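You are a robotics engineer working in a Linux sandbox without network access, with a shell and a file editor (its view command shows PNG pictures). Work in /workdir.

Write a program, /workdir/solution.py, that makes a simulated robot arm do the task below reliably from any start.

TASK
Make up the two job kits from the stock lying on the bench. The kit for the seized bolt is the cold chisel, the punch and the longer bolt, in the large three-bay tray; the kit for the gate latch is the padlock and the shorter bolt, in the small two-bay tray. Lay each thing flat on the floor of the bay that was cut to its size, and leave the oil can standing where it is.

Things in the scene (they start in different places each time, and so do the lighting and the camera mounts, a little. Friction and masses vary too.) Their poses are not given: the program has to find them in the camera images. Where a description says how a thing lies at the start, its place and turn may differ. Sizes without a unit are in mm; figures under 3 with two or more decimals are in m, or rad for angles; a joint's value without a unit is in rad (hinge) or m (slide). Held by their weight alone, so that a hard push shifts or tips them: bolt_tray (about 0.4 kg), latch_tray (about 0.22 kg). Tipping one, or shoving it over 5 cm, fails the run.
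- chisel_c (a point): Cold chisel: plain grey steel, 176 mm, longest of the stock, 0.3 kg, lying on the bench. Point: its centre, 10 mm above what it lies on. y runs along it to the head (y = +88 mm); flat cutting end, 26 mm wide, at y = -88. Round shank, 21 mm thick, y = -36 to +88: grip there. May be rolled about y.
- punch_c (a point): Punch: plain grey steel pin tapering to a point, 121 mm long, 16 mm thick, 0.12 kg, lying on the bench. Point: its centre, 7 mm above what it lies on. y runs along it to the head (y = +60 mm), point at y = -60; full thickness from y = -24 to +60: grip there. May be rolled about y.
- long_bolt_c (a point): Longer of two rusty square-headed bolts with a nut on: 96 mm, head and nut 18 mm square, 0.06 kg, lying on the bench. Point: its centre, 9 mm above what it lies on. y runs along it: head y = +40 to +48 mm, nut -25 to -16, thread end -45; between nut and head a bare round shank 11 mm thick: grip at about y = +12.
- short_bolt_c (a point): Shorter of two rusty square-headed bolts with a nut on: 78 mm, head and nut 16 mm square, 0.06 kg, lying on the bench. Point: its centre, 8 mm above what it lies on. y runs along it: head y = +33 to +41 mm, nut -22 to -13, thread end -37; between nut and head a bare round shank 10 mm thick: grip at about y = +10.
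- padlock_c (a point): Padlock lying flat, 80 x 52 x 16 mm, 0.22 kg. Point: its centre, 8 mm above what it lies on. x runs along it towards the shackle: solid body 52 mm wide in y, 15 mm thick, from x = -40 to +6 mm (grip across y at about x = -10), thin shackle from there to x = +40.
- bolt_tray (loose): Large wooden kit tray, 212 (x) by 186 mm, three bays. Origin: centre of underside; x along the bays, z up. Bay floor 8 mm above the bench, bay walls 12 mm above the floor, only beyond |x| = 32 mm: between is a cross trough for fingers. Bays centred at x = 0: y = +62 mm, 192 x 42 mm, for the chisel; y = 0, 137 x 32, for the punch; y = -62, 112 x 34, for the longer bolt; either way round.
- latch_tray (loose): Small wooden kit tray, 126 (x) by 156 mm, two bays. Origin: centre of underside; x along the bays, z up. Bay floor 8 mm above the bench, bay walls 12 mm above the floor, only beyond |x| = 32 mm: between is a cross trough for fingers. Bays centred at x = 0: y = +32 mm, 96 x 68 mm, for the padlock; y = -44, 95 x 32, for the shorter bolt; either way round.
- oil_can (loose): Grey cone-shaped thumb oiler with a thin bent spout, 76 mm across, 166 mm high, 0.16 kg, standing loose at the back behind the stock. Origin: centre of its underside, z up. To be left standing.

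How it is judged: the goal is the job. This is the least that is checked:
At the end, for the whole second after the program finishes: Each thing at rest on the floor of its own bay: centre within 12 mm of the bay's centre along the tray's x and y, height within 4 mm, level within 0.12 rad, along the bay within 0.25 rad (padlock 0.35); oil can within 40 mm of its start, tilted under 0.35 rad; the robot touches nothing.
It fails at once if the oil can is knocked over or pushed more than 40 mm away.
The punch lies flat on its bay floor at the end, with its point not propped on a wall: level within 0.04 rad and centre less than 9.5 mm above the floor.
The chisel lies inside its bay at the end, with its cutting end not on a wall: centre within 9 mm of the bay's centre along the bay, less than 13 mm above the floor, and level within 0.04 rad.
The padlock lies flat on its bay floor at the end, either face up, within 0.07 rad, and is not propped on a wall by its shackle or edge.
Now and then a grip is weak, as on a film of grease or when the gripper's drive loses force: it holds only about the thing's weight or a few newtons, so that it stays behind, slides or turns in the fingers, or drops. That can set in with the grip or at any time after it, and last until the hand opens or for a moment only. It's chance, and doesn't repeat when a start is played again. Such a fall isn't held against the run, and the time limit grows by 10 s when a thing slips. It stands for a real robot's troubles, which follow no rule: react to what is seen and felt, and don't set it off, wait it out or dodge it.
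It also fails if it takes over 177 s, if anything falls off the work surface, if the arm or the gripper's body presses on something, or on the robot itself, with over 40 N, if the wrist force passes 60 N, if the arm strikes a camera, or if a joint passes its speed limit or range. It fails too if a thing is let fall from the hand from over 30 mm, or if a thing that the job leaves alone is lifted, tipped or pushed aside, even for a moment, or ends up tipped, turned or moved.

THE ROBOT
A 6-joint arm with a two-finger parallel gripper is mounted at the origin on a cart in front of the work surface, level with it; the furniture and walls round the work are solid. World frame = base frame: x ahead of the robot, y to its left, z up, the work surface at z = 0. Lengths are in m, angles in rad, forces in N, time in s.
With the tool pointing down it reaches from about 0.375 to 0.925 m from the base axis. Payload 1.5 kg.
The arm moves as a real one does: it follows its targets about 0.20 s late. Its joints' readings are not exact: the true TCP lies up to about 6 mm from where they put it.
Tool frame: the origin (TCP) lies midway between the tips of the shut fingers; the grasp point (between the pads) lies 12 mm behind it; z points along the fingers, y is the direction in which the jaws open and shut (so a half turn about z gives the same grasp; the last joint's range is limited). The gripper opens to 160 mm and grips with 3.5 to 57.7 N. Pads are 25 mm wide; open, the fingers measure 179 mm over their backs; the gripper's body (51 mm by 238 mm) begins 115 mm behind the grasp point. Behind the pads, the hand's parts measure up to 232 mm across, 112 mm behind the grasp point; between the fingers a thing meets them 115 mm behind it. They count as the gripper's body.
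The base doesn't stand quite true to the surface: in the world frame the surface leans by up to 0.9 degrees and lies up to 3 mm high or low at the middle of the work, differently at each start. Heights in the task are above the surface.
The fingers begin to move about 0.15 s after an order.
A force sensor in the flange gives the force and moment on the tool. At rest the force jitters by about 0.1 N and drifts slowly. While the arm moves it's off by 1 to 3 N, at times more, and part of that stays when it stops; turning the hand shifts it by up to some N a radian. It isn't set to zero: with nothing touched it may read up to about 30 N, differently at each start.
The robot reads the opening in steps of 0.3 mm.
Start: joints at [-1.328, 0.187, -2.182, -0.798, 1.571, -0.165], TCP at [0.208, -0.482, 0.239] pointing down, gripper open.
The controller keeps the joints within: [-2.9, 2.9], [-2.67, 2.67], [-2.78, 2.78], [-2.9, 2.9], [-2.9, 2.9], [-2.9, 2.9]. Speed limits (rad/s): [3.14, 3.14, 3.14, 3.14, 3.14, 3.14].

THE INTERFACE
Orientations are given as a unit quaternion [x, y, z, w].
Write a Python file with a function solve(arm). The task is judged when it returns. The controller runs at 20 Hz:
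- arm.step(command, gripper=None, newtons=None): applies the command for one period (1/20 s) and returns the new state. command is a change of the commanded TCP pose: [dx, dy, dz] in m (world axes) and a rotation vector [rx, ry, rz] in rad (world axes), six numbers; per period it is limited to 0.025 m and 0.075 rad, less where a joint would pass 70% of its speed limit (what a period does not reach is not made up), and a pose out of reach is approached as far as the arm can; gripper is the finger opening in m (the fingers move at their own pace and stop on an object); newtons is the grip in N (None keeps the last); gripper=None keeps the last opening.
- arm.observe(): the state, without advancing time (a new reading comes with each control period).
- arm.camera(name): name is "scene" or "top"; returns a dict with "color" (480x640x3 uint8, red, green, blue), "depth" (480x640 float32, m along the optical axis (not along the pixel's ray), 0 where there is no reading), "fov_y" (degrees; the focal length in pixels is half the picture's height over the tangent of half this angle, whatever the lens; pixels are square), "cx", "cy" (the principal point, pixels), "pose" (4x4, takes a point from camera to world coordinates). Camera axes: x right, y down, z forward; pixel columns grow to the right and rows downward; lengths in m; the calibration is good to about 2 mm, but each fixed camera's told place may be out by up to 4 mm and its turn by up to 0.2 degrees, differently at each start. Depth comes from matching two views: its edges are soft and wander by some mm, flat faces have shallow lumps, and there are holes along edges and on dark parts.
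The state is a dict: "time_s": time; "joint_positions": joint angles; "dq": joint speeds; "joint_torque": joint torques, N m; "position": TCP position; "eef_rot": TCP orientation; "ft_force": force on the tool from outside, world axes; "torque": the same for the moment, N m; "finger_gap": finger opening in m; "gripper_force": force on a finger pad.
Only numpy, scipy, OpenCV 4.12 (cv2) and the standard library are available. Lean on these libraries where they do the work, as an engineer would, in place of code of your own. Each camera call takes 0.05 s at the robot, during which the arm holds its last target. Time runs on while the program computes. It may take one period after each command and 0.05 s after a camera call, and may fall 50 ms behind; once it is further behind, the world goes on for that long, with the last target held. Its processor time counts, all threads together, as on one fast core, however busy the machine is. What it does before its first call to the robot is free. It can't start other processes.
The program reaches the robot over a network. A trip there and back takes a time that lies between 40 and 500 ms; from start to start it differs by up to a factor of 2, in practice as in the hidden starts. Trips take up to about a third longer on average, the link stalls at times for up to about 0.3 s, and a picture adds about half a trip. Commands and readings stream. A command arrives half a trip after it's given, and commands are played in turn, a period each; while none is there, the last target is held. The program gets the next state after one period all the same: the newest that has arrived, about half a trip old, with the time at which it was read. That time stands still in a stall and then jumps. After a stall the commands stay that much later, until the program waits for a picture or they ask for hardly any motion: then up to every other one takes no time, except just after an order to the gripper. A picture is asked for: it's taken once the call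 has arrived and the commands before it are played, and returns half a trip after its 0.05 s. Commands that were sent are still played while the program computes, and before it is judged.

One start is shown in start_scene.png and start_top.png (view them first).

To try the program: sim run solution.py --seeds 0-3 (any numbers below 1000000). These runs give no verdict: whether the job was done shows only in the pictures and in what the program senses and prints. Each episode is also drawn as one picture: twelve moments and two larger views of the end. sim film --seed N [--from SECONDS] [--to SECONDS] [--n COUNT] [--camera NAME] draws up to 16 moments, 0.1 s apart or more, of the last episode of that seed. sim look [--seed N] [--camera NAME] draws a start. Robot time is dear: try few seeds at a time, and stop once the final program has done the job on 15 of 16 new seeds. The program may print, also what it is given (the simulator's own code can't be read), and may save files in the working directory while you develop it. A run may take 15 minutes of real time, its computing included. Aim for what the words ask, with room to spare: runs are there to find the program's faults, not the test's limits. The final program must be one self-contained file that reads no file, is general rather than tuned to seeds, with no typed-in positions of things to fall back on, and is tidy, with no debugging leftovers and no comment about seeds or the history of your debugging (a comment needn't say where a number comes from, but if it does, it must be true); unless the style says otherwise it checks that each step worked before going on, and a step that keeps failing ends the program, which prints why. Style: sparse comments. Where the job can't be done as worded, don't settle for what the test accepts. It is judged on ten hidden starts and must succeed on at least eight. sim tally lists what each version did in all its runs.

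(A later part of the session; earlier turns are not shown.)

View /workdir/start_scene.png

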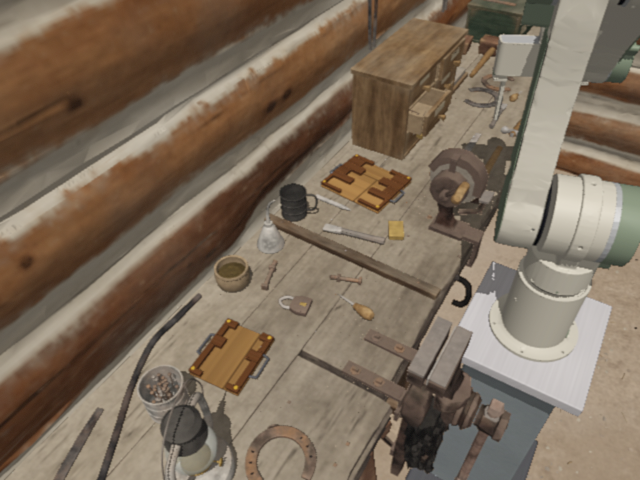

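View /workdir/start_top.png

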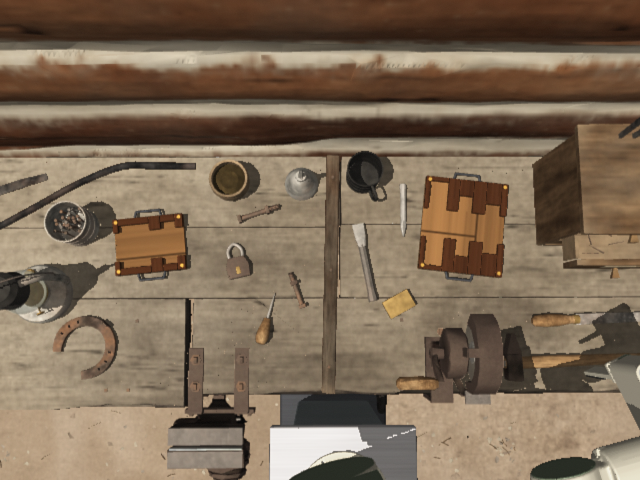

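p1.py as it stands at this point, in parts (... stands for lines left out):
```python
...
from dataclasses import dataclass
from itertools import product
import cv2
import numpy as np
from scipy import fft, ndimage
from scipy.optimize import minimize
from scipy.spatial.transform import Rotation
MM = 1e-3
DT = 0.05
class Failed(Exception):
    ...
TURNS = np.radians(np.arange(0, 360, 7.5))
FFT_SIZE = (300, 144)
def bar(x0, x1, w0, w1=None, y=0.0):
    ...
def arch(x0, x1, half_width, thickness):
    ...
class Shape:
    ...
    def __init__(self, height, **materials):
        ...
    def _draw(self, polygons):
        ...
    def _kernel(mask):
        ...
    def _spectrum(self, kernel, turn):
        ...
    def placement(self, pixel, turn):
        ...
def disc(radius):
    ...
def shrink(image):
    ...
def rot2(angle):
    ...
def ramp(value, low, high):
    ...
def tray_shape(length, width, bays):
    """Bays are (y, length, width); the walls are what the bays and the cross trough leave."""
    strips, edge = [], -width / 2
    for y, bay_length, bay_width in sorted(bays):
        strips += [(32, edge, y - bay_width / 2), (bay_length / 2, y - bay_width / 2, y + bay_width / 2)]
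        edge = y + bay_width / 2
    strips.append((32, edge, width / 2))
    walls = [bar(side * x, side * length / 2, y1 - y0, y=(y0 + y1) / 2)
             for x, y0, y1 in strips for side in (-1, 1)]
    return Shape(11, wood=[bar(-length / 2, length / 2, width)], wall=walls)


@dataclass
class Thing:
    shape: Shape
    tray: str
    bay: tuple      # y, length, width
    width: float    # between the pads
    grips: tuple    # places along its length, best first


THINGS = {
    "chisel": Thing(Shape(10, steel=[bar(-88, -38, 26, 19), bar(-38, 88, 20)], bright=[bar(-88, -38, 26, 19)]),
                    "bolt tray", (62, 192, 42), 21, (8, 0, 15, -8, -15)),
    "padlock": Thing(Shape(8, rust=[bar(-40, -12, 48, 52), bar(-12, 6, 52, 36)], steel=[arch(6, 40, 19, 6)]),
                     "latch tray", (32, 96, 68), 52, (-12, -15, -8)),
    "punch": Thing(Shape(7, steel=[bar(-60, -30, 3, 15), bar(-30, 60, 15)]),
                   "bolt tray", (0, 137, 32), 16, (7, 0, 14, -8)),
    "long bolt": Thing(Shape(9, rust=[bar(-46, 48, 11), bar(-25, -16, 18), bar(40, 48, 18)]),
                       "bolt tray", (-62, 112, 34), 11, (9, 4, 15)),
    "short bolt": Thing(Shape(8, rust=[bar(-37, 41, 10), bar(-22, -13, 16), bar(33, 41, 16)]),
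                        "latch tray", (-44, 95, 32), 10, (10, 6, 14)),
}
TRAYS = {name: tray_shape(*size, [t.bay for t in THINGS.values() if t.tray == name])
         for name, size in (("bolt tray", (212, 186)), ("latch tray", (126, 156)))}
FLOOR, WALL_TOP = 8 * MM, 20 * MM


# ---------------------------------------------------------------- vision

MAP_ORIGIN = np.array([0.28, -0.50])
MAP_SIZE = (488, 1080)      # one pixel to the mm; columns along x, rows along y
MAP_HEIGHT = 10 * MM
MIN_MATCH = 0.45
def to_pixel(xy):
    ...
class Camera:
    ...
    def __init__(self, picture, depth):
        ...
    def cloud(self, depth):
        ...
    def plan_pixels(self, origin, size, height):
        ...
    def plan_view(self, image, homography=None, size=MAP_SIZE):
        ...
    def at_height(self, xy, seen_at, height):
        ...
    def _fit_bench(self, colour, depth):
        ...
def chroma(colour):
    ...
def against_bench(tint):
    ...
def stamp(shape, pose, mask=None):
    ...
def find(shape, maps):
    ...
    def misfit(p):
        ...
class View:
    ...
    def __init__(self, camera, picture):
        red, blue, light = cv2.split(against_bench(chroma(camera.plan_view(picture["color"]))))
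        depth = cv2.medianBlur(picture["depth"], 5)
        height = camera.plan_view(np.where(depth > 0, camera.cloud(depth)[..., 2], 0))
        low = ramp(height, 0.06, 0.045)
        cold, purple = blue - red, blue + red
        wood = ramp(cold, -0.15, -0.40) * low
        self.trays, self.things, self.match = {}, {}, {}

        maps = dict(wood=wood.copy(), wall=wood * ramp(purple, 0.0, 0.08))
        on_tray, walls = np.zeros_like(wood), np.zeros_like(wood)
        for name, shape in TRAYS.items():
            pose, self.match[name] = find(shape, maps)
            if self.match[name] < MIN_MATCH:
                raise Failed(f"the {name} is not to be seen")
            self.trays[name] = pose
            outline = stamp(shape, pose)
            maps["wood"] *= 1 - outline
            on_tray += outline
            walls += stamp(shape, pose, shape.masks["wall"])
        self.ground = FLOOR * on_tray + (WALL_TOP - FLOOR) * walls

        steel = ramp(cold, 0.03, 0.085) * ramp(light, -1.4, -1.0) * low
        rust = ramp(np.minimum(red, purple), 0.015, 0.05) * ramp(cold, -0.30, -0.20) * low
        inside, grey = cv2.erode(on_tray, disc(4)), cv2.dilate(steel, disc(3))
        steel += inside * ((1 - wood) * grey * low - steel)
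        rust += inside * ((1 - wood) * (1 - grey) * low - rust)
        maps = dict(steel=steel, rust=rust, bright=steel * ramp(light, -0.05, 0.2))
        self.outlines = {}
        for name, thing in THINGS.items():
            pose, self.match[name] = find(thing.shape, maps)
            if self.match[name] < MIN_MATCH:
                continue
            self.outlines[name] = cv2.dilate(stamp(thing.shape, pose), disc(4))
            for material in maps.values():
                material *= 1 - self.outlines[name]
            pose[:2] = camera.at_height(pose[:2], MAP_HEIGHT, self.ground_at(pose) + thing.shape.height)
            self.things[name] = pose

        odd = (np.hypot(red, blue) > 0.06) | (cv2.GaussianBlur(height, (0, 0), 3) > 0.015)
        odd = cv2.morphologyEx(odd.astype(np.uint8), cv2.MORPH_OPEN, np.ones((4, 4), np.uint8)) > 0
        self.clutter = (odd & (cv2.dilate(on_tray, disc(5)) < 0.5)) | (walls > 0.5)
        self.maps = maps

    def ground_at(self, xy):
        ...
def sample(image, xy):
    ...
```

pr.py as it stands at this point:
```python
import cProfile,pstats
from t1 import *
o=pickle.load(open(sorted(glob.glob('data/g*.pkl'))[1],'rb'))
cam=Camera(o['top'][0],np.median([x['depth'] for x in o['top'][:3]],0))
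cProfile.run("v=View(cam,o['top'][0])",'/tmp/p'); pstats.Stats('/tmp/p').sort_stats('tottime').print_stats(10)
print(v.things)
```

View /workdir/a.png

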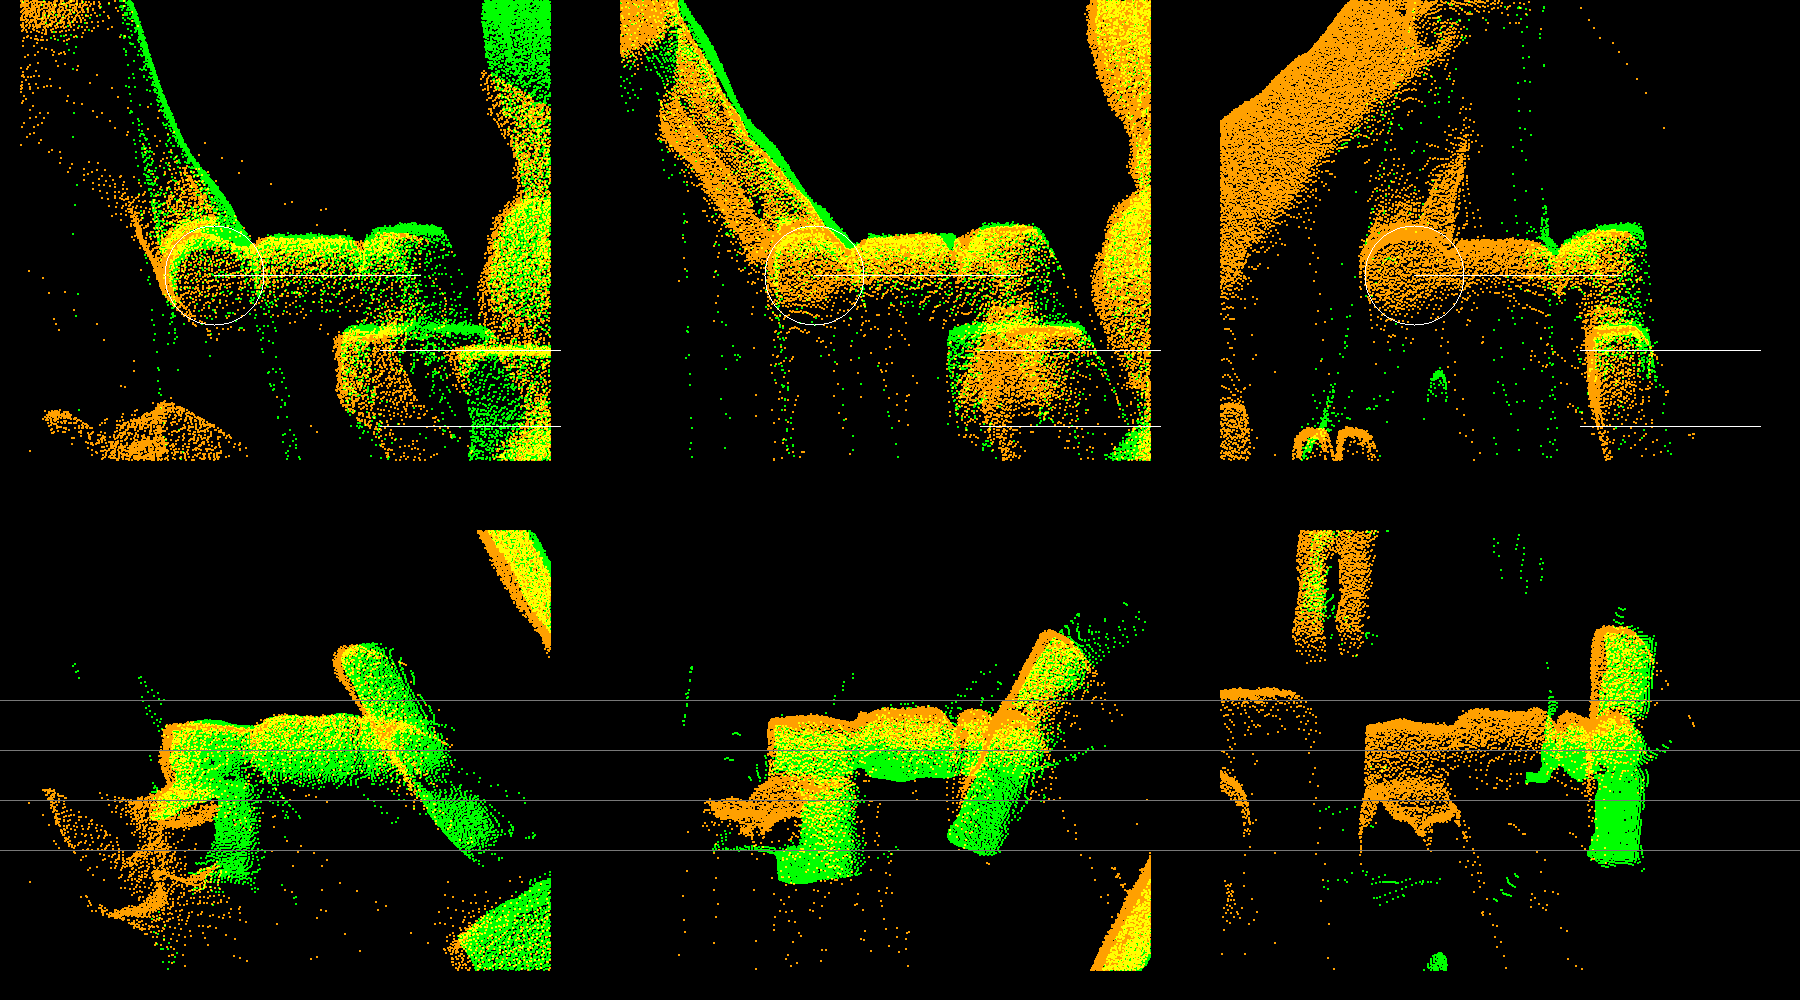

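```bash
cd /workdir; python3 - <<'E'
s=open('p1.py').read()
s=s.replace('''        steel = ramp(cold, 0.03, 0.085) * ramp(light, -1.4, -1.0) * low
''','''        self.metal = ramp(cold, 0.03, 0.085) * ramp(light, -1.4, -1.0)
        steel = self.metal * low
''')
s=s.replace('''        self.clutter = (odd & (cv2.dilate(on_tray, disc(5)) < 0.5)) | (walls > 0.5)
        self.maps = maps
''','''        stock = sum(self.outlines.values(), np.zeros_like(wood))
        self.clutter = (odd & (cv2.dilate(on_tray, disc(5)) + stock < 0.5)) | (walls > 0.5)

    def free_space(self, name):
        """Distance to whatever the fingers could land on, the named thing apart."""
        others = sum((mask for other, mask in self.outlines.items() if other != name), np.zeros_like(self.ground))
        taken = self.clutter | (cv2.erode(others, disc(3)) > 0.5)
        return cv2.distanceTransform((~taken).astype(np.uint8), cv2.DIST_L2, 5) * MM

    def bay(self, name):
        thing = THINGS[name]
        tray = self.trays[thing.tray]
        return np.r_[tray[:2] + rot2(tray[2])[:, 1] * thing.bay[0] * MM, tray[2]]

    def room_in_bay(self, name):
        """Least room between a thing and its bay's end walls and side walls; negative if over them."""
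        thing, pose, bay = THINGS[name], self.things[name], self.bay(name)
        corners = (thing.shape.corners @ rot2(pose[2]).T + pose[:2] - bay[:2]) @ rot2(bay[2])
        return np.array(thing.bay[1:]) / 2 * MM - np.abs(corners).max(0)

    def in_bay(self, name):
        return name in self.things and bool((self.room_in_bay(name) > (1.5 * MM, -1.5 * MM)).all())
''')
s=s.replace('''FLOOR, WALL_TOP''','''OIL_CAN = Shape(0, steel=[np.array([rot2(turn)[0] * 38 for turn in TURNS])])
FLOOR, WALL_TOP''')
open('p1.py','w').write(s)
E
cat > p2.py <<'E'


# ---------------------------------------------------------------- planning

SHOULDER, UPPER_ARM, FOREARM, WRIST_LINK, WRIST_SIDE, HAND = 0.3396, 0.4205, 0.3339, 0.2065, 0.0863, 0.2752
PAD, FINGER = 25 * MM, 9.5 * MM
HOVER = 0.06
MIDDLE = np.array([0.53, 0.06])
LOOKOUTS = ((0.29, 0.33, 0.20), (0.29, -0.33, 0.29))    # arm out of the top camera's way
BACK_OFF = 1 * MM
WANTED_CLEARANCE, LEAST_CLEARANCE = 20 * MM, 4 * MM
BODY = np.array([(x, y, -z) for x in (-0.026, 0.026) for y in np.linspace(-0.119, 0.119, 15)
                 for z in (0.124, 0.175, 0.225)] + [(0, y, -0.124) for y in np.linspace(-0.119, 0.119, 15)])


def orientation(pose):
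    pose = np.asarray(pose)
    return Rotation.from_euler("ZXY", pose[..., 3:]) * Rotation.from_euler("x", np.pi)


def arm_layout(poses):
    """Joints 1, 2, 3 and 6, and spheres (centres, radii) that cover the wrist and forearm."""
    tool = orientation(poses).as_matrix()[:, :, 2]
    wrist = poses[:, :3] - HAND * tool
    radius = np.sqrt(np.maximum((wrist[:, :2] ** 2).sum(1) - WRIST_SIDE ** 2, 1e-6))
    q1 = np.arctan2(wrist[:, 1], wrist[:, 0]) - np.arctan2(WRIST_SIDE, radius)
    out, up = np.c_[np.cos(q1), np.sin(q1), 0 * q1], np.array([0, 0, 1])
    side = np.cross(up, out)
    slope = np.arctan2((tool * out).sum(1), -tool[:, 2])
    drum = wrist - WRIST_LINK * (out * np.cos(slope)[:, None] + up * np.sin(slope)[:, None])
    r, z = (drum * out).sum(1), drum[:, 2] - SHOULDER
    bend = np.arccos(np.clip((r * r + z * z - UPPER_ARM ** 2 - FOREARM ** 2) / (2 * UPPER_ARM * FOREARM), -1, 1))
    q2 = np.arctan2(r, z) - np.arctan2(FOREARM * np.sin(bend), UPPER_ARM + FOREARM * np.cos(bend))
    elbow = UPPER_ARM * (out * np.sin(q2)[:, None] + up * np.cos(q2)[:, None]) + SHOULDER * up
    spheres = [(wrist + (drum - wrist) * u, 0.04) for u in np.linspace(0, 0.85, 7)]
    spheres += [(drum + side * y, 0.05) for y in np.linspace(0.015, -0.12, 6)]
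    spheres += [(drum + (elbow - drum) * u - side * 0.06, 0.06) for u in (0.2, 0.4, 0.7, 1.0)]
    joints = np.c_[q1, q2, -bend, q1 - poses[:, 3]]
    return joints, np.stack([c for c, _ in spheres], 1), np.array([r for _, r in spheres])


def tip_height(gap, roll, pitch):
    """Height of the TCP when the lowest corner of a finger touches a level surface."""
    return PAD / 2 * np.abs(np.sin(pitch)) + (gap / 2 + FINGER) * np.abs(np.sin(roll))


def smooth(path, width):
    padded = np.pad(path, ((width, width), (0, 0)), mode="edge")
    return ndimage.uniform_filter1d(padded, width, axis=0, mode="nearest")[width // 2 + 1:-(width // 2) or None]


def timed(waypoints, speed):
    """One pose per control period along straight legs, with the corners and ends eased."""
    dense = np.vstack([np.linspace(a, b, 12) for a, b in zip(waypoints, waypoints[1:])])
    change, joints = np.diff(dense, axis=0), np.diff(arm_layout(dense)[0], axis=0)
    spans = np.max([np.linalg.norm(change[:, :3], axis=1) / speed, np.linalg.norm(change[:, 3:], axis=1) / 1.3,
                    np.abs(joints).max(1) / 1.6], axis=0)
    clock = np.r_[0, np.cumsum(spans + 1e-9)]
    ticks = np.arange(0, clock[-1] + DT, DT)
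    return smooth(np.column_stack([np.interp(ticks, clock, column) for column in dense.T]), 7)


class Obstacles:
    """Distance to the tall things on and round the bench."""

    ORIGIN, CELL, SIZE = np.array([0.1, -0.7, 0.0]), 6 * MM, (125, 250, 72)

    def __init__(self, camera, depth, view, hand):
        steady = cv2.morphologyEx(depth, cv2.MORPH_GRADIENT, np.ones((3, 3), np.uint8)) < 0.04
        points = camera.cloud(cv2.medianBlur(depth, 3))[steady & (depth > 0)]
        on_hand = (np.linalg.norm(points[:, :2] - hand[:2], axis=1) < 0.16) & (points[:, 2] > hand[2] - 0.03)
        on_arm = (np.linalg.norm(points[:, :2], axis=1) < 0.2) | ((points[:, 0] < 0.4) & (points[:, 2] > 0.28))
        points = points[(points[:, 2] > 0.04) & ~on_hand & ~on_arm]
        cells = np.rint((points - self.ORIGIN) / self.CELL).astype(int)
        cells = cells[((cells[:, :2] >= 0) & (cells[:, :2] < self.SIZE[:2])).all(1)]
        top = np.full(self.SIZE[:2], -1)
        np.maximum.at(top, (cells[:, 0], cells[:, 1]), cells[:, 2])

        # The oil can's spout is too thin to show in depth, so it gets a column to itself.
        can, match = find(OIL_CAN, dict(steel=view.metal))
        if match < MIN_MATCH:
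            raise Failed("the oil can is not to be seen")
        grid = np.moveaxis(np.indices(top.shape), 0, -1) * self.CELL + self.ORIGIN[:2]
        column = np.linalg.norm(grid - can[:2], axis=-1) < 0.038
        top[column] = np.maximum(top[column], round(0.168 / self.CELL))
        self.distance = ndimage.distance_transform_edt(np.arange(self.SIZE[2]) > top[..., None], self.CELL)

    def _distance(self, points):
        cells = np.moveaxis((points - self.ORIGIN) / self.CELL, -1, 0)
        return ndimage.map_coordinates(self.distance, cells, order=1, mode="nearest")

    def clearance(self, poses, gap, held=0.0):
        """Least clearance of hand, wrist and a held thing of the given half length; -1 out of reach."""
        fingers = [(x, side * (gap / 2 + FINGER), -z)
                   for x in (-PAD / 2, PAD / 2) for side in (-1, 1) for z in (0, 0.04, 0.08)]
        points = poses[:, None, :3] + np.vstack([fingers, BODY]) @ orientation(poses).as_matrix().transpose(0, 2, 1)
        distance = self._distance(points)
        distance[:, :len(fingers)] *= 2     # the fingers may work closer than the body
        joints, centres, radii = arm_layout(poses)
        clear = np.minimum(distance.min(1), (self._distance(centres) - radii).min(1) + 5 * MM)
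        if held:
            along = np.c_[np.cos(poses[:, 3]), np.sin(poses[:, 3]), np.zeros(len(poses))]
            load = poses[:, None, :3] + np.linspace(-held, held, 7)[:, None] * along[:, None] - (0, 0, 0.01)
            clear = np.minimum(clear, self._distance(load).min(1))
        reachable = (joints[:, 2] > -2.74) & (joints[:, 2] < -0.3) & (np.abs(joints[:, 3]) < 2.7)
        return np.where(reachable, clear, -1.0)

    def route(self, start, goal, gap, speed, held=0.0):
        """The quickest clear path, kept low and round obstacles when something is held."""
        wanted = min(0.03, self.clearance(np.array([start, goal]), gap, held).min() - 2 * MM)
        paths = []
        for height, pull in product((0.0, 0.13, 0.21, 0.32), (0.0, 0.3, 0.7)):
            raised = [np.r_[p[:2], max(p[2], height), p[3:]] for p in (start, goal)]
            pulled = [np.r_[p[:2] + pull * (MIDDLE - p[:2]), p[2:]] for p in raised]
            path = timed([start, raised[0], *pulled, raised[1], goal], speed)
            paths.append((len(path) + (1000 * height if held else 0), path))
        tried = []
        for _, path in sorted(paths, key=lambda entry: entry[0]):
            clear = self.clearance(np.vstack([path, smooth(path, 9)]), gap, held).min()
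            tried.append((clear, path))
            if clear >= wanted:
                break
        clear, path = max(tried, key=lambda entry: entry[0])
        if clear < LEAST_CLEARANCE:
            raise Failed("there is no clear path for the arm")
        return path


@dataclass
class Plan:
    cost: float
    pick: np.ndarray
    place: np.ndarray
    gap: float          # opening on the way down to the thing
    grip: float
    cramped: bool       # a finger may land on something


def finger_room(free, poses, width, gap):
    """Least distance from the ground the fingers sweep to anything they could land on."""
    across = np.linspace(width / 2 + 3 * MM, gap / 2 + FINGER, 4)
    outline = np.array([(x, side * y, -z) for x in np.linspace(-PAD / 2, PAD / 2, 5)
                        for side in (-1, 1) for y in across for z in (0, 0.012)])
    room = sample(free, poses[:, None, :3] + outline @ orientation(poses).as_matrix().transpose(0, 2, 1))
    return room.min(1), (room == 0).mean(1)


def plan_move(name, view, obstacles, blocked_grips):
    """The least tilted pick and place that keep the hand clear; None if there is none."""
    thing, free = THINGS[name], view.free_space(name)
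    width, height = thing.width * MM, thing.shape.height
    middle = (thing.shape.corners[:, 0].max() + thing.shape.corners[:, 0].min()) / 2
    rolls = np.radians([0, 3, -3, 6, -6] if name == "padlock" else [0, 5, -5, 10, -10, 15, -15, 21, -21])
    pitches = np.radians([0, 8, -8, 16, -16, 24, -24])

    def options(target, grips, gap, ground, depth=None):
        """Hand poses over a target by (half turns, grip, pitch, roll), with their costs."""
        turns = np.arange(-1.5, 2) + np.floor(-target[2] / np.pi) + 0.5
        rows = np.array(list(product(turns, grips, pitches, rolls)))
        turn, grip, pitch, roll = rows.T
        poses = np.c_[np.tile([*target[:2], ground + height], (len(rows), 1)), target[2] + turn * np.pi, roll, pitch]
        usable = np.abs(np.arctan2(target[1], target[0]) - 0.15 - poses[:, 3]) < 2.8
        rows, poses, turn, grip, pitch, roll = (a[usable] for a in (rows, poses, turn, grip, pitch, roll))
        cosine = np.cos(roll) * np.cos(pitch)
        if depth is None:
            depth = (height - tip_height(gap, roll, pitch) - BACK_OFF) / cosine
            poses[:, :2] += grip[:, None] * rot2(target[2])[:, 0]
        else:
            poses[:, :2] += grip[:, None] * np.c_[np.cos(poses[:, 3]), np.sin(poses[:, 3])]
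        poses[:, :3] += orientation(poses).as_matrix()[:, :, 2] * np.reshape(depth, (-1, 1))
        poses[:, 2] = np.maximum(poses[:, 2], ground + tip_height(width, roll, pitch))
        clear = obstacles.clearance(poses, gap)
        room, covered = finger_room(free, poses, width, gap)
        cost = (np.abs(roll) * 6 + 10 * (np.maximum(WANTED_CLEARANCE - clear, 0) / (10 * MM)) ** 2
                + 2 * (np.maximum(5 * MM - room, 0) / (5 * MM)) ** 2 + 30 * covered)
        return rows, poses, np.where(clear < LEAST_CLEARANCE, np.inf, cost), depth, room

    lying, bay = view.things[name], view.bay(name)
    grips, picks = np.array(thing.grips) * MM, []
    for margin, penalty in ((9 * MM, 0.0), (6 * MM, 0.5), (4 * MM, 1.5)):
        gap = width + 2 * margin
        rows, poses, cost, depth, room = options(lying, grips, gap, view.ground_at(lying))
        cost += penalty + 4 * np.abs(rows[:, 2]) + 50 * np.abs(rows[:, 1] - grips[0])
        cost += 5 * np.isin(rows[:, 1], blocked_grips)
        cost[height - tip_height(gap, rows[:, 3], 0) - BACK_OFF < 2.5 * MM] = np.inf
        picks += [(c, row, pose, gap, d, r) for c, row, pose, d, r in zip(cost, rows, poses, depth, room) if c < np.inf]
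    picks.sort(key=lambda pick: pick[0])

    best, seen = None, set()
    for cost, (turn, grip, pitch, _), pick, gap, depth, room in picks:
        if best and cost >= best.cost or len(seen) > 16:
            break
        if (turn, pitch) in seen:
            continue
        seen.add((turn, pitch))
        rows, poses, costs, _, _ = options(bay, [(grip - middle) * (-1) ** turn], width + 12 * MM, FLOOR, depth)
        costs = np.where(rows[:, 2] == pitch, cost + costs + 0.2 * np.abs(poses[:, 3] - pick[3])
                         + 0.1 * np.abs(poses[:, 3]), np.inf)
        if costs.min() < (best.cost if best else np.inf):
            best = Plan(costs.min(), pick, poses[costs.argmin()], gap, grip, room < 3 * MM)
    return best


# ---------------------------------------------------------------- the robot

CAP = 0.319             # the green cap on the wrist lies this far behind the TCP
TOUCH_LEAD = 2.3 * MM   # the target never runs further than this ahead of a feeling hand
GRIP_FORCE = 22.0


def at(pose, z):
    return np.r_[pose[:2], z, pose[3:]]


class Robot:
    """Moves the hand in the bench frame, corrected by what it has seen and touched."""

    def __init__(self, arm, camera):
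        self.arm, self.camera = arm, camera
        self.bench = Rotation.from_matrix(camera.bench[:3, :3])
        self.offset = np.zeros(3)   # reading minus true place
        self.touches = []
        self.state = arm.step(np.zeros(6))
        self._adopt_reading()
        yaw, roll, pitch = (self.rotation * Rotation.from_euler("x", np.pi)).as_euler("ZXY")
        self.pose = np.r_[self.position, yaw, roll, pitch]

    @property
    def reading(self):
        return self.bench.inv().apply(self.state["position"] - self.camera.bench[:3, 3])

    @property
    def read_rotation(self):
        return self.bench.inv() * Rotation.from_quat(self.state["eef_rot"])

    @property
    def height(self):
        return self.reading[2] - self.offset[2]

    @property
    def gap(self):
        return self.state["finger_gap"]

    @property
    def time(self):
        return self.state["time_s"]

    def _adopt_reading(self):
        self.position, self.rotation = self.reading, self.read_rotation

    def _set_offset(self, offset):
        self.pose = self.pose + np.r_[self.offset - offset, 0, 0, 0]
        self.offset = offset

    def step(self, pose=None, gripper=None, newtons=None):
        self.pose = self.pose if pose is None else pose
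        position, rotation = self.pose[:3] + self.offset, orientation(self.pose)
        command = self.bench.apply([position - self.position, (rotation * self.rotation.inv()).as_rotvec()])
        self.position, self.rotation = position, rotation
        self.state = self.arm.step(command.ravel(), gripper, newtons)

    def follow(self, path, gripper=None, holding=False):
        """Play a path; False if the held thing is lost on the way."""
        for i, pose in enumerate(path):
            self.step(pose, None if i else gripper)
            if holding and self.gap < 3 * MM:
                return False
        return True

    def line(self, goal, speed, **options):
        return self.follow(timed([self.pose, goal], speed), **options)

    def settle(self, tolerance=1 * MM):
        """Wait for the hand to arrive, making up any motion that the controller left out."""
        for _ in range(3):
            start = self.time
            while self.time < start + 1.2:
                self.step()
                if (np.linalg.norm(self.reading - self.position) < tolerance
                        and (self.read_rotation * self.rotation.inv()).magnitude() < 6 * tolerance):
                    return
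            error = np.linalg.norm(self.reading - self.position)
            if error > 0.02:
                break
            self._adopt_reading()
        raise Failed("the arm does not reach its target")

    def fingers(self, gap, newtons=None):
        """Order an opening and wait until the fingers have reached it or stopped."""
        self.step(gripper=gap, newtons=newtons)
        start, last, since = self.time, self.gap, self.time
        while abs(self.gap - gap) > 1 * MM and self.time < start + 2.5:
            self.step()
            if abs(self.gap - last) > 0.4 * MM:
                last, since = self.gap, self.time
            if self.time > max(since + 0.2, start + 0.75):
                break

    def sight_hand(self):
        """Measure how far the joints' readings are out, from the wrist cap in the top camera."""
        self.settle()
        if self.touches:
            touches = np.array(self.touches)
            weights = 1 / (((touches[:, :2] - self.pose[:2]) ** 2).sum(1) + 0.05 ** 2)
            self._set_offset(np.r_[self.offset[:2], np.average(touches[:, 2], weights=weights)])
        picture = self.arm.camera("top")
        self.state = self.arm.observe()
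        cap = self.reading - CAP * self.read_rotation.as_matrix()[:, 2]
        plan = self.camera.plan_pixels(cap[:2] - 60 * MM, (121, 121), cap[2] - self.offset[2])
        colour = self.camera.plan_view(picture["color"], plan, (121, 121))
        green = ramp(-chroma(colour)[..., 0], 0.03, 0.08)
        blob = cv2.moments(cv2.morphologyEx(cv2.medianBlur(green, 5), cv2.MORPH_OPEN, disc(16)))
        if not 1400 < blob["m00"] < 3200:
            return False
        seen = np.array([blob["m10"], blob["m01"]]) / blob["m00"]
        self._set_offset(np.r_[(60 - seen) * MM, self.offset[2]])
        return True

    def feel_down(self, lowest, force=4.5):
        """Creep down until something pushes back; the TCP's height there, or None."""
        rest = []
        for _ in range(3):
            self.step()
            rest.append(self.state["ft_force"][2])
        start = self.time
        while self.state["ft_force"][2] - np.median(rest) < force:
            if self.height < lowest or self.time > start + 12:
                return None
            self.step(at(self.pose, np.clip(self.height - TOUCH_LEAD, self.pose[2] - 0.6 * MM, self.pose[2])))
        height = self.height
        self.step(at(self.pose, height + BACK_OFF))
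        return height

    def note_touch(self, error):
        self._set_offset(self.offset + (0, 0, error))
        self.touches.append((*self.pose[:2], self.offset[2]))


# ---------------------------------------------------------------- the job

TRIES = 5
FAST, CARRY = 0.42, 0.27


class Job:
    def __init__(self, arm):
        pictures = [arm.camera("top") for _ in range(3)]
        depth = np.median([p["depth"] for p in pictures], axis=0)
        self.arm, self.camera = arm, Camera(pictures[0], depth)
        self.view = View(self.camera, pictures[0])
        self.robot = Robot(arm, self.camera)
        self.obstacles = Obstacles(self.camera, depth, self.view, self.robot.pose)
        self.tries = dict.fromkeys(THINGS, 0)
        self.blocked_grips = {name: [] for name in THINGS}

    def run(self):
        robot = self.robot
        self.travel(np.r_[MIDDLE - (0, 0.1), 0.17, 0, 0, 0], 0.04)
        if not (robot.sight_hand() or robot.sight_hand()):
            raise Failed("the top camera does not see the wrist")
        while todo := [name for name in THINGS if not self.view.in_bay(name)]:
            name, plan = self.choose(todo)
            self.tries[name] += 1
            trouble = self.pick(name, plan) or self.place(name, plan)
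            if trouble:
                print(f"{name}: {trouble}")
            self.look()
        print("Both kits are made up.")

    def choose(self, todo):
        """Strays on the trays go first, as they may be in the way; then the nearest thing."""
        view = self.view
        reasons = {name: "is not to be seen" for name in todo if name not in view.things}
        for name in sorted(set(todo) & set(view.things), key=lambda n: (
                view.ground_at(view.things[n]) == 0, np.linalg.norm(view.things[n][:2] - self.robot.pose[:2]))):
            if self.tries[name] >= TRIES:
                reasons[name] = f"is not in its bay after {TRIES} tries"
            elif plan := plan_move(name, view, self.obstacles, self.blocked_grips[name]):
                return name, plan
            else:
                reasons[name] = "cannot be reached without a collision"
        raise Failed("; ".join(f"the {name} {reason}" for name, reason in reasons.items()))

    def travel(self, goal, gap):
        robot = self.robot
        robot.follow(self.obstacles.route(robot.pose, goal, max(gap, robot.gap), FAST), gripper=gap)

    def look(self):
        robot = self.robot
        if robot.pose[2] < HOVER:
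            robot.line(at(robot.pose, HOVER), 0.2)
        lookout = min(LOOKOUTS, key=lambda place: abs(place[1] - robot.pose[1]))
        yaw = min((0, np.pi * np.sign(lookout[1])), key=lambda turn: abs(turn - robot.pose[3]))
        self.travel(np.r_[lookout, yaw, 0, 0], robot.gap)
        robot.settle(0.02)
        self.view = View(self.camera, self.arm.camera("top"))

    def pick(self, name, plan):
        """Grip a thing and lift it; says what went wrong, if anything did."""
        robot, thing = self.robot, THINGS[name]
        self.travel(at(plan.pick, HOVER), plan.gap)
        robot.sight_hand()
        touch = plan.pick[2] - BACK_OFF
        doubt = 5 * MM if robot.touches else 12 * MM
        robot.line(at(plan.pick, touch + doubt + (0.02 if plan.cramped else 0)), 0.12)
        robot.settle()
        height = robot.feel_down(touch - 0.025)
        if height is None:
            return "the fingers found no bench under it"
        if plan.cramped and height > touch + doubt:
            self.blocked_grips[name].append(plan.grip)
            return "a finger landed on something beside it"
        if not plan.cramped and self.view.ground_at(self.view.things[name]) == 0:
            robot.note_touch(height - touch)
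        robot.settle()
        robot.fingers(0.0, GRIP_FORCE)
        if abs(robot.gap - thing.width * MM) > 4 * MM:
            gap = robot.gap
            self.blocked_grips[name].append(plan.grip)
            robot.fingers(plan.gap)
            return f"the fingers shut to {gap / MM:.0f} mm, not {thing.width} mm"
        if not robot.line(at(plan.pick, HOVER), 0.12, holding=True):
            return "it stayed behind"
        return None

    def place(self, name, plan):
        """Carry the held thing to its bay and set it down; says what went wrong, if anything did."""
        robot, thing = self.robot, THINGS[name]
        held = thing.shape.corners[:, 0].max() + abs(plan.grip)
        path = self.obstacles.route(robot.pose, at(plan.place, HOVER), robot.gap, CARRY, held)
        if not robot.follow(path, holding=True):
            return "it dropped on the way"
        robot.sight_hand()
        if not robot.line(at(plan.place, plan.place[2] + WALL_TOP - FLOOR + 5 * MM), 0.08, holding=True):
            return "it dropped over the tray"
        robot.settle()
        floor = plan.place[2]
        height = robot.feel_down(floor - 10 * MM)
        trouble = None
        if height is None:
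            trouble = "no floor was felt under it"
        elif height > floor + 6 * MM:
            trouble = f"it met something {(height - floor) / MM:.0f} mm above the floor"
        opening = robot.gap + 12 * MM if robot.gap > 3 * MM else robot.gap
        robot.step(at(robot.pose, robot.pose[2] + 6 * MM * abs(np.sin(plan.place[4]))))
        robot.settle()
        robot.fingers(opening)
        return trouble


def solve(arm):
    try:
        Job(arm).run()
    except Failed as reason:
        print(f"Stopped: {reason}.")
E
cat p1.py p2.py > solution.py
cat > t2.py <<'E'
import pickle,glob,time,sys
from solution import *
cv2.setNumThreads(1)
np.set_printoptions(precision=3,suppress=True,linewidth=200)
for fn in sorted(glob.glob('data/g*.pkl')):
    o=pickle.load(open(fn,'rb')); d=np.median([x['depth'] for x in o['top'][:3]],0)
    cam=Camera(o['top'][0],d); v=View(cam,o['top'][0]); t=time.time()
    start=np.r_[o['s']['position'],-1.163,0,0]
    ob=Obstacles(cam,d,v,start); print(fn,'obst %.2f'%(time.time()-t),find(OIL_CAN,dict(steel=v.metal)), 'start',ob.clearance(start[None],.16),len(ob.route(start,np.r_[MIDDLE - (0, 0.1), 0.17, 0, 0, 0],.16,FAST)))
    for n in THINGS:
        t=time.time(); p=plan_move(n,v,ob,[]); t=time.time()-t
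        if p is None: print('  ',n,'NONE',v.things[n],v.bay(n)); continue
        c=ob.clearance(np.array([p.pick,p.place]),p.gap)
        try:
            held=THINGS[n].shape.corners[:,0].max()+abs(p.grip)
            r=ob.route(at(p.pick,HOVER),at(p.place,HOVER),THINGS[n].width*MM,CARRY,held); rr='route %d zmax %.2f c %.3f'%(len(r),r[:,2].max(),ob.clearance(r,THINGS[n].width*MM,held).min())
            for lo in LOOKOUTS:
                r=ob.route(np.r_[lo,0,0,0],at(p.pick,HOVER),p.gap,FAST); rr+=' | %d %.3f'%(len(r),ob.clearance(r,p.gap).min())
        except Failed as e: rr=str(e)
        print('   %-10s t%.2f cost %5.1f'%(n,t,p.cost),p.pick[:2],np.degrees(p.pick[3:]).round(),p.place[:2],np.degrees(p.place[3:]).round(),'gap %.0f grip %.0f'%(p.gap*1e3-THINGS[n].width,p.grip*1e3),'CR' if p.cramped else '',c,rr)
E
OMP_NUM_THREADS=1 python3 t2.py
```

```text
data/g2176908_882.pkl obst 1.37 (array([0.681, 0.106, 0.305]), np.float64(0.9204356074333191)) start [0.192] 46
   chisel     t0.05 cost   0.0 [ 0.548 -0.127] [-2.  0.  0.] [ 0.541 -0.224] [2. 0. 0.] gap 18 grip 8  [0.035 0.023] route 16 zmax 0.06 c 0.055 | 34 0.087 | 29 0.055
   padlock    t0.02 cost   0.1 [0.577 0.162] [11.  0.  0.] [0.429 0.43 ] [-8.  0.  0.] gap 18 grip -12  [0.028 0.04 ] route 31 zmax 0.06 c 0.032 | 26 0.032 | 38 0.032
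   punch      t0.08 cost   0.8 [0.451 0.216] [-57.   0.   8.] [ 0.543 -0.286] [2. 0. 8.] gap 18 grip 7  [0.108 0.025] route 46 zmax 0.06 c 0.025 | 24 0.140 | 38 0.041
   long bolt  t0.12 cost   9.6 [0.566 0.255] [-129.    0.   16.] [ 0.56  -0.349] [  2. -21.  16.] gap 18 grip 9  [0.029 0.012] route 64 zmax 0.13 c 0.012 | 44 0.031 | 56 0.031
   short bolt t0.03 cost   0.0 [ 0.551 -0.045] [-7.  0.  0.] [0.438 0.352] [-8.  0.  0.] gap 18 grip 10  [0.036 0.111] route 39 zmax 0.06 c 0.052 | 31 0.062 | 32 0.058
data/g2176918_881.pkl obst 0.81 (array([0.652, 0.143, 5.296]), np.float64(0.8937201499938965)) start [0.192] 36
   chisel     t0.10 cost   0.8 [0.523 0.226] [80.  0.  8.] [ 0.56  -0.214] [10.  0.  8.] gap 18 grip 8  [0.02 0.05] route 63 zmax 0.21 c 0.027 | 31 0.027 | 42 0.027
   padlock    t0.05 cost   1.2 [0.403 0.305] [ 8.  0. 16.] [0.492 0.494] [-2.  0. 16.] gap 18 grip -12  [0.128 0.033] route 35 zmax 0.06 c 0.036 | 17 0.142 | 41 0.034
   punch      t0.11 cost   0.8 [ 0.498 -0.089] [-56.  -5.   0.] [ 0.557 -0.278] [10.  0.  0.] gap 18 grip 7  [0.033 0.02 ] route 27 zmax 0.06 c 0.025 | 32 0.082 | 33 0.041
   long bolt  t0.19 cost   4.3 [ 0.563 -0.077] [112.   5.  16.] [ 0.583 -0.337] [ 10. -21.  16.] gap 18 grip 9  [0.04  0.019] route 37 zmax 0.06 c 0.019 | 43 0.060 | 39 0.037
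   short bolt t0.06 cost   2.2 [0.569 0.18 ] [83.  0. 24.] [0.489 0.418] [-2.  0. 24.] gap 18 grip 14  [0.02  0.055] route 31 zmax 0.06 c 0.026 | 32 0.026 | 41 0.026
data/g2176919_880.pkl obst 0.48 (array([0.693, 0.132, 4.419]), np.float64(0.8797883987426758)) start [0.192] 46
   chisel     t0.09 cost   0.3 [ 0.589 -0.149] [-95.   0.   0.] [0.56 0.45] [-11.   0.   0.] gap 18 grip 8  [0.031 0.067] route 75 zmax 0.21 c 0.037 | 36 0.051 | 41 0.051
   padlock    t0.03 cost   0.0 [ 0.686 -0.141] [-4.  0.  0.] [ 0.468 -0.277] [5. 0. 0.] gap 18 grip -12  [0.028 0.028] route 28 zmax 0.06 c 0.022 | 39 0.034 | 32 0.039
   punch      t0.07 cost   0.0 [0.426 0.207] [-14.   0.   0.] [0.547 0.389] [-11.   0.   0.] gap 18 grip 7  [0.104 0.081] route 25 zmax 0.06 c 0.094 | 20 0.140 | 39 0.118
   long bolt  t0.06 cost   2.0 [0.605 0.119] [ 77.   0. -24.] [0.521 0.331] [-11.   0. -24.] gap 18 grip 9  [0.024 0.038] route 43 zmax 0.06 c 0.028 | 35 0.029 | 37 0.029
   short bolt t0.07 cost   9.6 [0.551 0.227] [ 33. -10.  16.] [ 0.47  -0.353] [-175.  -15.   16.] gap 18 grip 10  [0.025 0.013] route 88 zmax 0.13 c 0.013 | 23 0.034 | 40 0.034
data/g2176926_883.pkl obst 0.48 (array([0.696, 0.104, 4.706]), np.float64(0.8892253637313843)) start [0.189] 46
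   chisel     t0.08 cost   0.1 [0.454 0.267] [-19.   0.   0.] [0.55  0.473] [-9.  0.  0.] gap 18 grip 8  [0.107 0.061] route 25 zmax 0.06 c 0.064 | 19 0.159 | 40 0.036
   padlock    t0.04 cost   0.2 [ 0.599 -0.098] [-63.   0.   0.] [ 0.653 -0.264] [-10.   0.   0.] gap 18 grip -12  [0.049 0.038] route 23 zmax 0.06 c 0.038 | 34 0.049 | 35 0.049
   punch      t0.04 cost   0.1 [0.576 0.191] [17.  0.  0.] [0.555 0.41 ] [-9.  0.  0.] gap 18 grip 7  [0.028 0.067] route 31 zmax 0.06 c 0.025 | 25 0.033 | 39 0.033
   long bolt  t0.06 cost   0.2 [ 0.518 -0.22 ] [44.  0.  0.] [0.546 0.348] [-9.  0.  0.] gap 18 grip 9  [0.024 0.107] route 51 zmax 0.06 c 0.053 | 38 0.076 | 26 0.035
   short bolt t0.07 cost   6.6 [0.575 0.09 ] [3. 0. 0.] [ 0.636 -0.341] [-10. -21.   0.] gap 18 grip 10  [0.058 0.013] route 41 zmax 0.06 c 0.013 | 27 0.060 | 35 0.044
data/g2177436_940.pkl obst 0.56 (array([0.683, 0.1  , 4.508]), np.float64(0.9106980562210083)) start [0.191] 36
   chisel     t0.08 cost   0.2 [0.57  0.214] [-64.   0.   0.] [ 0.6   -0.237] [-5.  0.  0.] gap 18 grip 8  [0.073 0.029] route 53 zmax 0.13 c 0.038 | 26 0.073 | 40 0.045
   padlock    t0.04 cost   0.1 [ 0.601 -0.113] [14.  0.  0.] [0.507 0.462] [-11.   0.   0.] gap 18 grip -12  [0.058 0.031] route 62 zmax 0.13 c 0.025 | 35 0.087 | 30 0.055
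   punch      t0.06 cost   1.2 [ 0.462 -0.042] [-5.  0.  0.] [ 0.609 -0.301] [ -5. -10.   0.] gap 18 grip 7  [0.025 0.019] route 31 zmax 0.06 c 0.026 | 29 0.080 | 30 0.040
   long bolt NONE [0.462 0.218 5.784] [ 0.597 -0.361  6.195]
   short bolt t0.06 cost   1.4 [0.541 0.125] [-81.   0. -16.] [0.498 0.387] [-11.   0. -16.] gap 18 grip 10  [0.023 0.07 ] route 28 zmax 0.06 c 0.029 | 31 0.029 | 42 0.029
data/g2177447_938.pkl obst 0.74 (array([0.684, 0.133, 0.729]), np.float64(0.8991483449935913)) start [0.185] 36
   chisel     t0.07 cost   0.1 [ 0.631 -0.139] [2. 0. 0.] [0.513 0.46 ] [-10.   0.   0.] gap 18 grip 8  [0.062 0.039] route 76 zmax 0.21 c 0.028 | 37 0.058 | 30 0.053
   padlock    t0.02 cost   0.0 [0.573 0.173] [-1.  0.  0.] [ 0.573 -0.274] [-8.  0.  0.] gap 18 grip -12  [0.054 0.02 ] route 42 zmax 0.06 c 0.029 | 25 0.056 | 38 0.051
   punch      t0.04 cost   0.0 [0.408 0.093] [-7.  0.  0.] [0.504 0.399] [-10.   0.   0.] gap 18 grip 7  [0.065 0.076] route 32 zmax 0.06 c 0.084 | 23 0.108 | 35 0.105
   long bolt  t0.06 cost   0.2 [ 0.514 -0.057] [29.  0.  0.] [0.492 0.338] [-10.   0.   0.] gap 18 grip 9  [0.019 0.126] route 38 zmax 0.06 c 0.076 | 31 0.076 | 30 0.054
   short bolt t0.11 cost  26.3 [0.49  0.236] [-80.   0.   8.] [ 0.566 -0.352] [ -8. -21.   8.] gap 18 grip 10  [0.065 0.005] route 52 zmax 0.06 c 0.005 | 30 0.071 | 42 0.041
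data/g2177447_941.pkl obst 0.63 (array([0.688, 0.097, 4.468]), np.float64(0.8907354474067688)) start [0.194] 36
   chisel     t0.08 cost   0.1 [0.543 0.17 ] [-17.   0.   0.] [0.557 0.471] [-3.  0.  0.] gap 18 grip 8  [0.096 0.065] route 41 zmax 0.13 c 0.035 | 24 0.099 | 37 0.040
   padlock    t0.04 cost   0.4 [ 0.516 -0.128] [27.  3.  0.] [ 0.445 -0.282] [-4.  0.  0.] gap 18 grip -12  [0.028 0.027] route 21 zmax 0.06 c 0.010 | 34 0.084 | 28 0.055
   punch      t0.07 cost   0.2 [ 0.617 -0.183] [53.  0.  0.] [0.539 0.41 ] [-3.  0.  0.] gap 18 grip 7  [0.036 0.071] route 67 zmax 0.13 c 0.038 | 38 0.038 | 29 0.038
   long bolt  t0.04 cost   0.0 [0.471 0.263] [3. 0. 0.] [0.551 0.347] [-3.  0.  0.] gap 18 grip 9  [0.124 0.107] route 17 zmax 0.06 c 0.087 | 20 0.155 | 40 0.040
   short bolt t0.04 cost   0.1 [0.576 0.234] [29.  0.  0.] [ 0.444 -0.358] [-4.  0.  0.] gap 18 grip 10  [0.02  0.023] route 64 zmax 0.13 c 0.025 | 24 0.026 | 41 0.026
data/g2177475_944.pkl obst 0.35 (array([0.688, 0.091, 2.124]), np.float64(0.895816445350647)) start [0.194] 36
   chisel     t0.05 cost   0.1 [0.552 0.173] [-6.  0.  0.] [ 0.544 -0.225] [-6.  0.  0.] gap 18 grip 8  [0.082 0.019] route 60 zmax 0.21 c 0.033 | 24 0.084 | 38 0.037
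   padlock    t0.03 cost   0.0 [ 0.647 -0.131] [0. 0. 0.] [0.47  0.405] [7. 0. 0.] gap 18 grip -12  [0.059 0.059] route 61 zmax 0.13 c 0.038 | 37 0.052 | 31 0.061
   punch      t0.05 cost   0.9 [0.486 0.241] [10.  0.  0.] [ 0.538 -0.287] [-6.  0.  0.] gap 18 grip 7  [0.124 0.017] route 48 zmax 0.06 c 0.022 | 21 0.125 | 39 0.034
   long bolt NONE [0.514 0.102 3.001] [ 0.538 -0.349  6.175]
   short bolt t0.06 cost   0.8 [ 0.499 -0.07 ] [80.  5.  0.] [0.46  0.327] [7. 0. 0.] gap 18 grip 10  [0.038 0.122] route 38 zmax 0.06 c 0.075 | 38 0.093 | 33 0.045
data/g2177746_972.pkl obst 0.72 (array([0.687, 0.121, 4.872]), np.float64(0.8894212245941162)) start [0.186] 46
   chisel     t0.08 cost   0.9 [0.446 0.154] [-54.   0.   0.] [0.49  0.437] [7. 0. 0.] gap 18 grip 0  [0.074 0.03 ] route 30 zmax 0.06 c 0.042 | 23 0.114 | 39 0.093
   padlock    t0.04 cost  17.7 [0.581 0.122] [99.  6. 24.] [ 0.482 -0.238] [-3.  0. 24.] gap 12 grip -8  [0.008 0.067] route 46 zmax 0.13 c 0.010 | 37 0.010 | 39 0.010
   punch      t0.07 cost   0.8 [ 0.638 -0.151] [58. -5.  0.] [0.504 0.376] [7. 0. 0.] gap 18 grip 7  [0.019 0.092] route 59 zmax 0.13 c 0.019 | 38 0.019 | 30 0.019
   long bolt  t0.03 cost   0.1 [ 0.55  -0.124] [-22.   0.   0.] [0.512 0.314] [7. 0. 0.] gap 18 grip 9  [0.038 0.119] route 41 zmax 0.06 c 0.048 | 34 0.086 | 29 0.060
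   short bolt t0.04 cost   0.0 [0.478 0.238] [3. 0. 0.] [ 0.477 -0.314] [-3.  0.  0.] gap 18 grip 10  [0.128 0.021] route 49 zmax 0.06 c 0.034 | 20 0.143 | 39 0.033
data/g2177781_978.pkl obst 0.40 (array([0.699, 0.145, 3.662]), np.float64(0.9093959927558899)) start [0.192] 36
   chisel     t0.07 cost   0.0 [ 0.583 -0.118] [2. 0. 0.] [0.54 0.47] [-8.  0.  0.] gap 18 grip 8  [0.041 0.06 ] route 63 zmax 0.13 c 0.033 | 35 0.087 | 29 0.039
   padlock    t0.02 cost   0.0 [0.498 0.098] [0. 0. 0.] [ 0.578 -0.215] [8. 0. 0.] gap 18 grip -12  [0.059 0.02 ] route 32 zmax 0.06 c 0.050 | 25 0.104 | 35 0.104
   punch      t0.07 cost   0.1 [0.493 0.249] [-42.   0.   0.] [0.547 0.407] [-8.  0.  0.] gap 18 grip 7  [0.112 0.076] route 21 zmax 0.06 c 0.081 | 21 0.158 | 40 0.033
   long bolt  t0.04 cost   0.1 [ 0.485 -0.052] [-23.   0.   0.] [0.523 0.347] [-8.  0.  0.] gap 18 grip 9  [0.021 0.118] route 38 zmax 0.06 c 0.078 | 30 0.078 | 30 0.047
   short bolt t0.09 cost   1.1 [0.403 0.231] [165.   0.   0.] [ 0.608 -0.288] [ 8. -5.  0.] gap 18 grip 10  [0.093 0.021] route 51 zmax 0.06 c 0.026 | 53 0.109 | 56 0.059
data/g2177805_975.pkl obst 0.38 (array([0.691, 0.106, 5.665]), np.float64(0.9172060489654541)) start [0.189] 46
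   chisel     t0.05 cost   0.5 [ 0.501 -0.039] [2. 5. 0.] [ 0.612 -0.208] [6. 0. 0.] gap 18 grip 8  [0.023 0.035] route 34 zmax 0.13 c 0.063 | 30 0.079 | 31 0.045
   padlock    t0.05 cost   1.1 [0.414 0.266] [106.   0.   0.] [0.478 0.465] [9. 6. 0.] gap 18 grip -12  [0.09  0.019] route 34 zmax 0.06 c 0.039 | 37 0.109 | 42 0.060
   punch      t0.08 cost   1.4 [0.602 0.135] [116.   0.   8.] [ 0.624 -0.269] [6. 0. 8.] gap 18 grip 14  [0.019 0.036] route 58 zmax 0.13 c 0.027 | 41 0.027 | 40 0.026
   long bolt  t0.05 cost   3.1 [ 0.534 -0.124] [-23.   0.   8.] [ 0.609 -0.335] [  6. -21.   8.] gap 18 grip 9  [0.057 0.019] route 25 zmax 0.06 c 0.023 | 34 0.092 | 29 0.049
   short bolt t0.06 cost   0.2 [0.539 0.102] [-33.   0.   0.] [0.495 0.39 ] [9. 0. 0.] gap 18 grip 10  [0.064 0.081] route 30 zmax 0.06 c 0.066 | 26 0.066 | 36 0.065
data/g2177811_981.pkl obst 0.46 (array([0.681, 0.139, 1.359]), np.float64(0.8751698136329651)) start [0.192] 36
   chisel     t0.08 cost   0.2 [0.43  0.189] [-74.   0.   0.] [0.544 0.446] [-11.   0.   0.] gap 18 grip 8  [0.097 0.067] route 29 zmax 0.06 c 0.072 | 28 0.106 | 41 0.035
   padlock    t0.02 cost   0.0 [ 0.568 -0.063] [-2.  0.  0.] [ 0.63 -0.2 ] [-8.  0.  0.] gap 18 grip -12  [0.052 0.05 ] route 20 zmax 0.06 c 0.033 | 32 0.082 | 30 0.040
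   punch      t0.07 cost   1.1 [0.591 0.098] [-24.   0.  -8.] [0.512 0.389] [-11.   0.  -8.] gap 18 grip 14  [0.02  0.074] route 36 zmax 0.06 c 0.027 | 28 0.027 | 36 0.027
   long bolt  t0.06 cost   4.4 [ 0.456 -0.228] [93. 15. 16.] [0.527 0.323] [-11.   0.  16.] gap 12 grip 15  [0.018 0.081] route 50 zmax 0.06 c 0.032 | 43 0.032 | 41 0.032
   short bolt t0.07 cost  11.0 [0.577 0.184] [-132.   10.   16.] [ 0.619 -0.275] [-8.  0. 16.] gap 18 grip 14  [0.011 0.018] route 54 zmax 0.06 c 0.018 | 44 0.038 | 52 0.038
```

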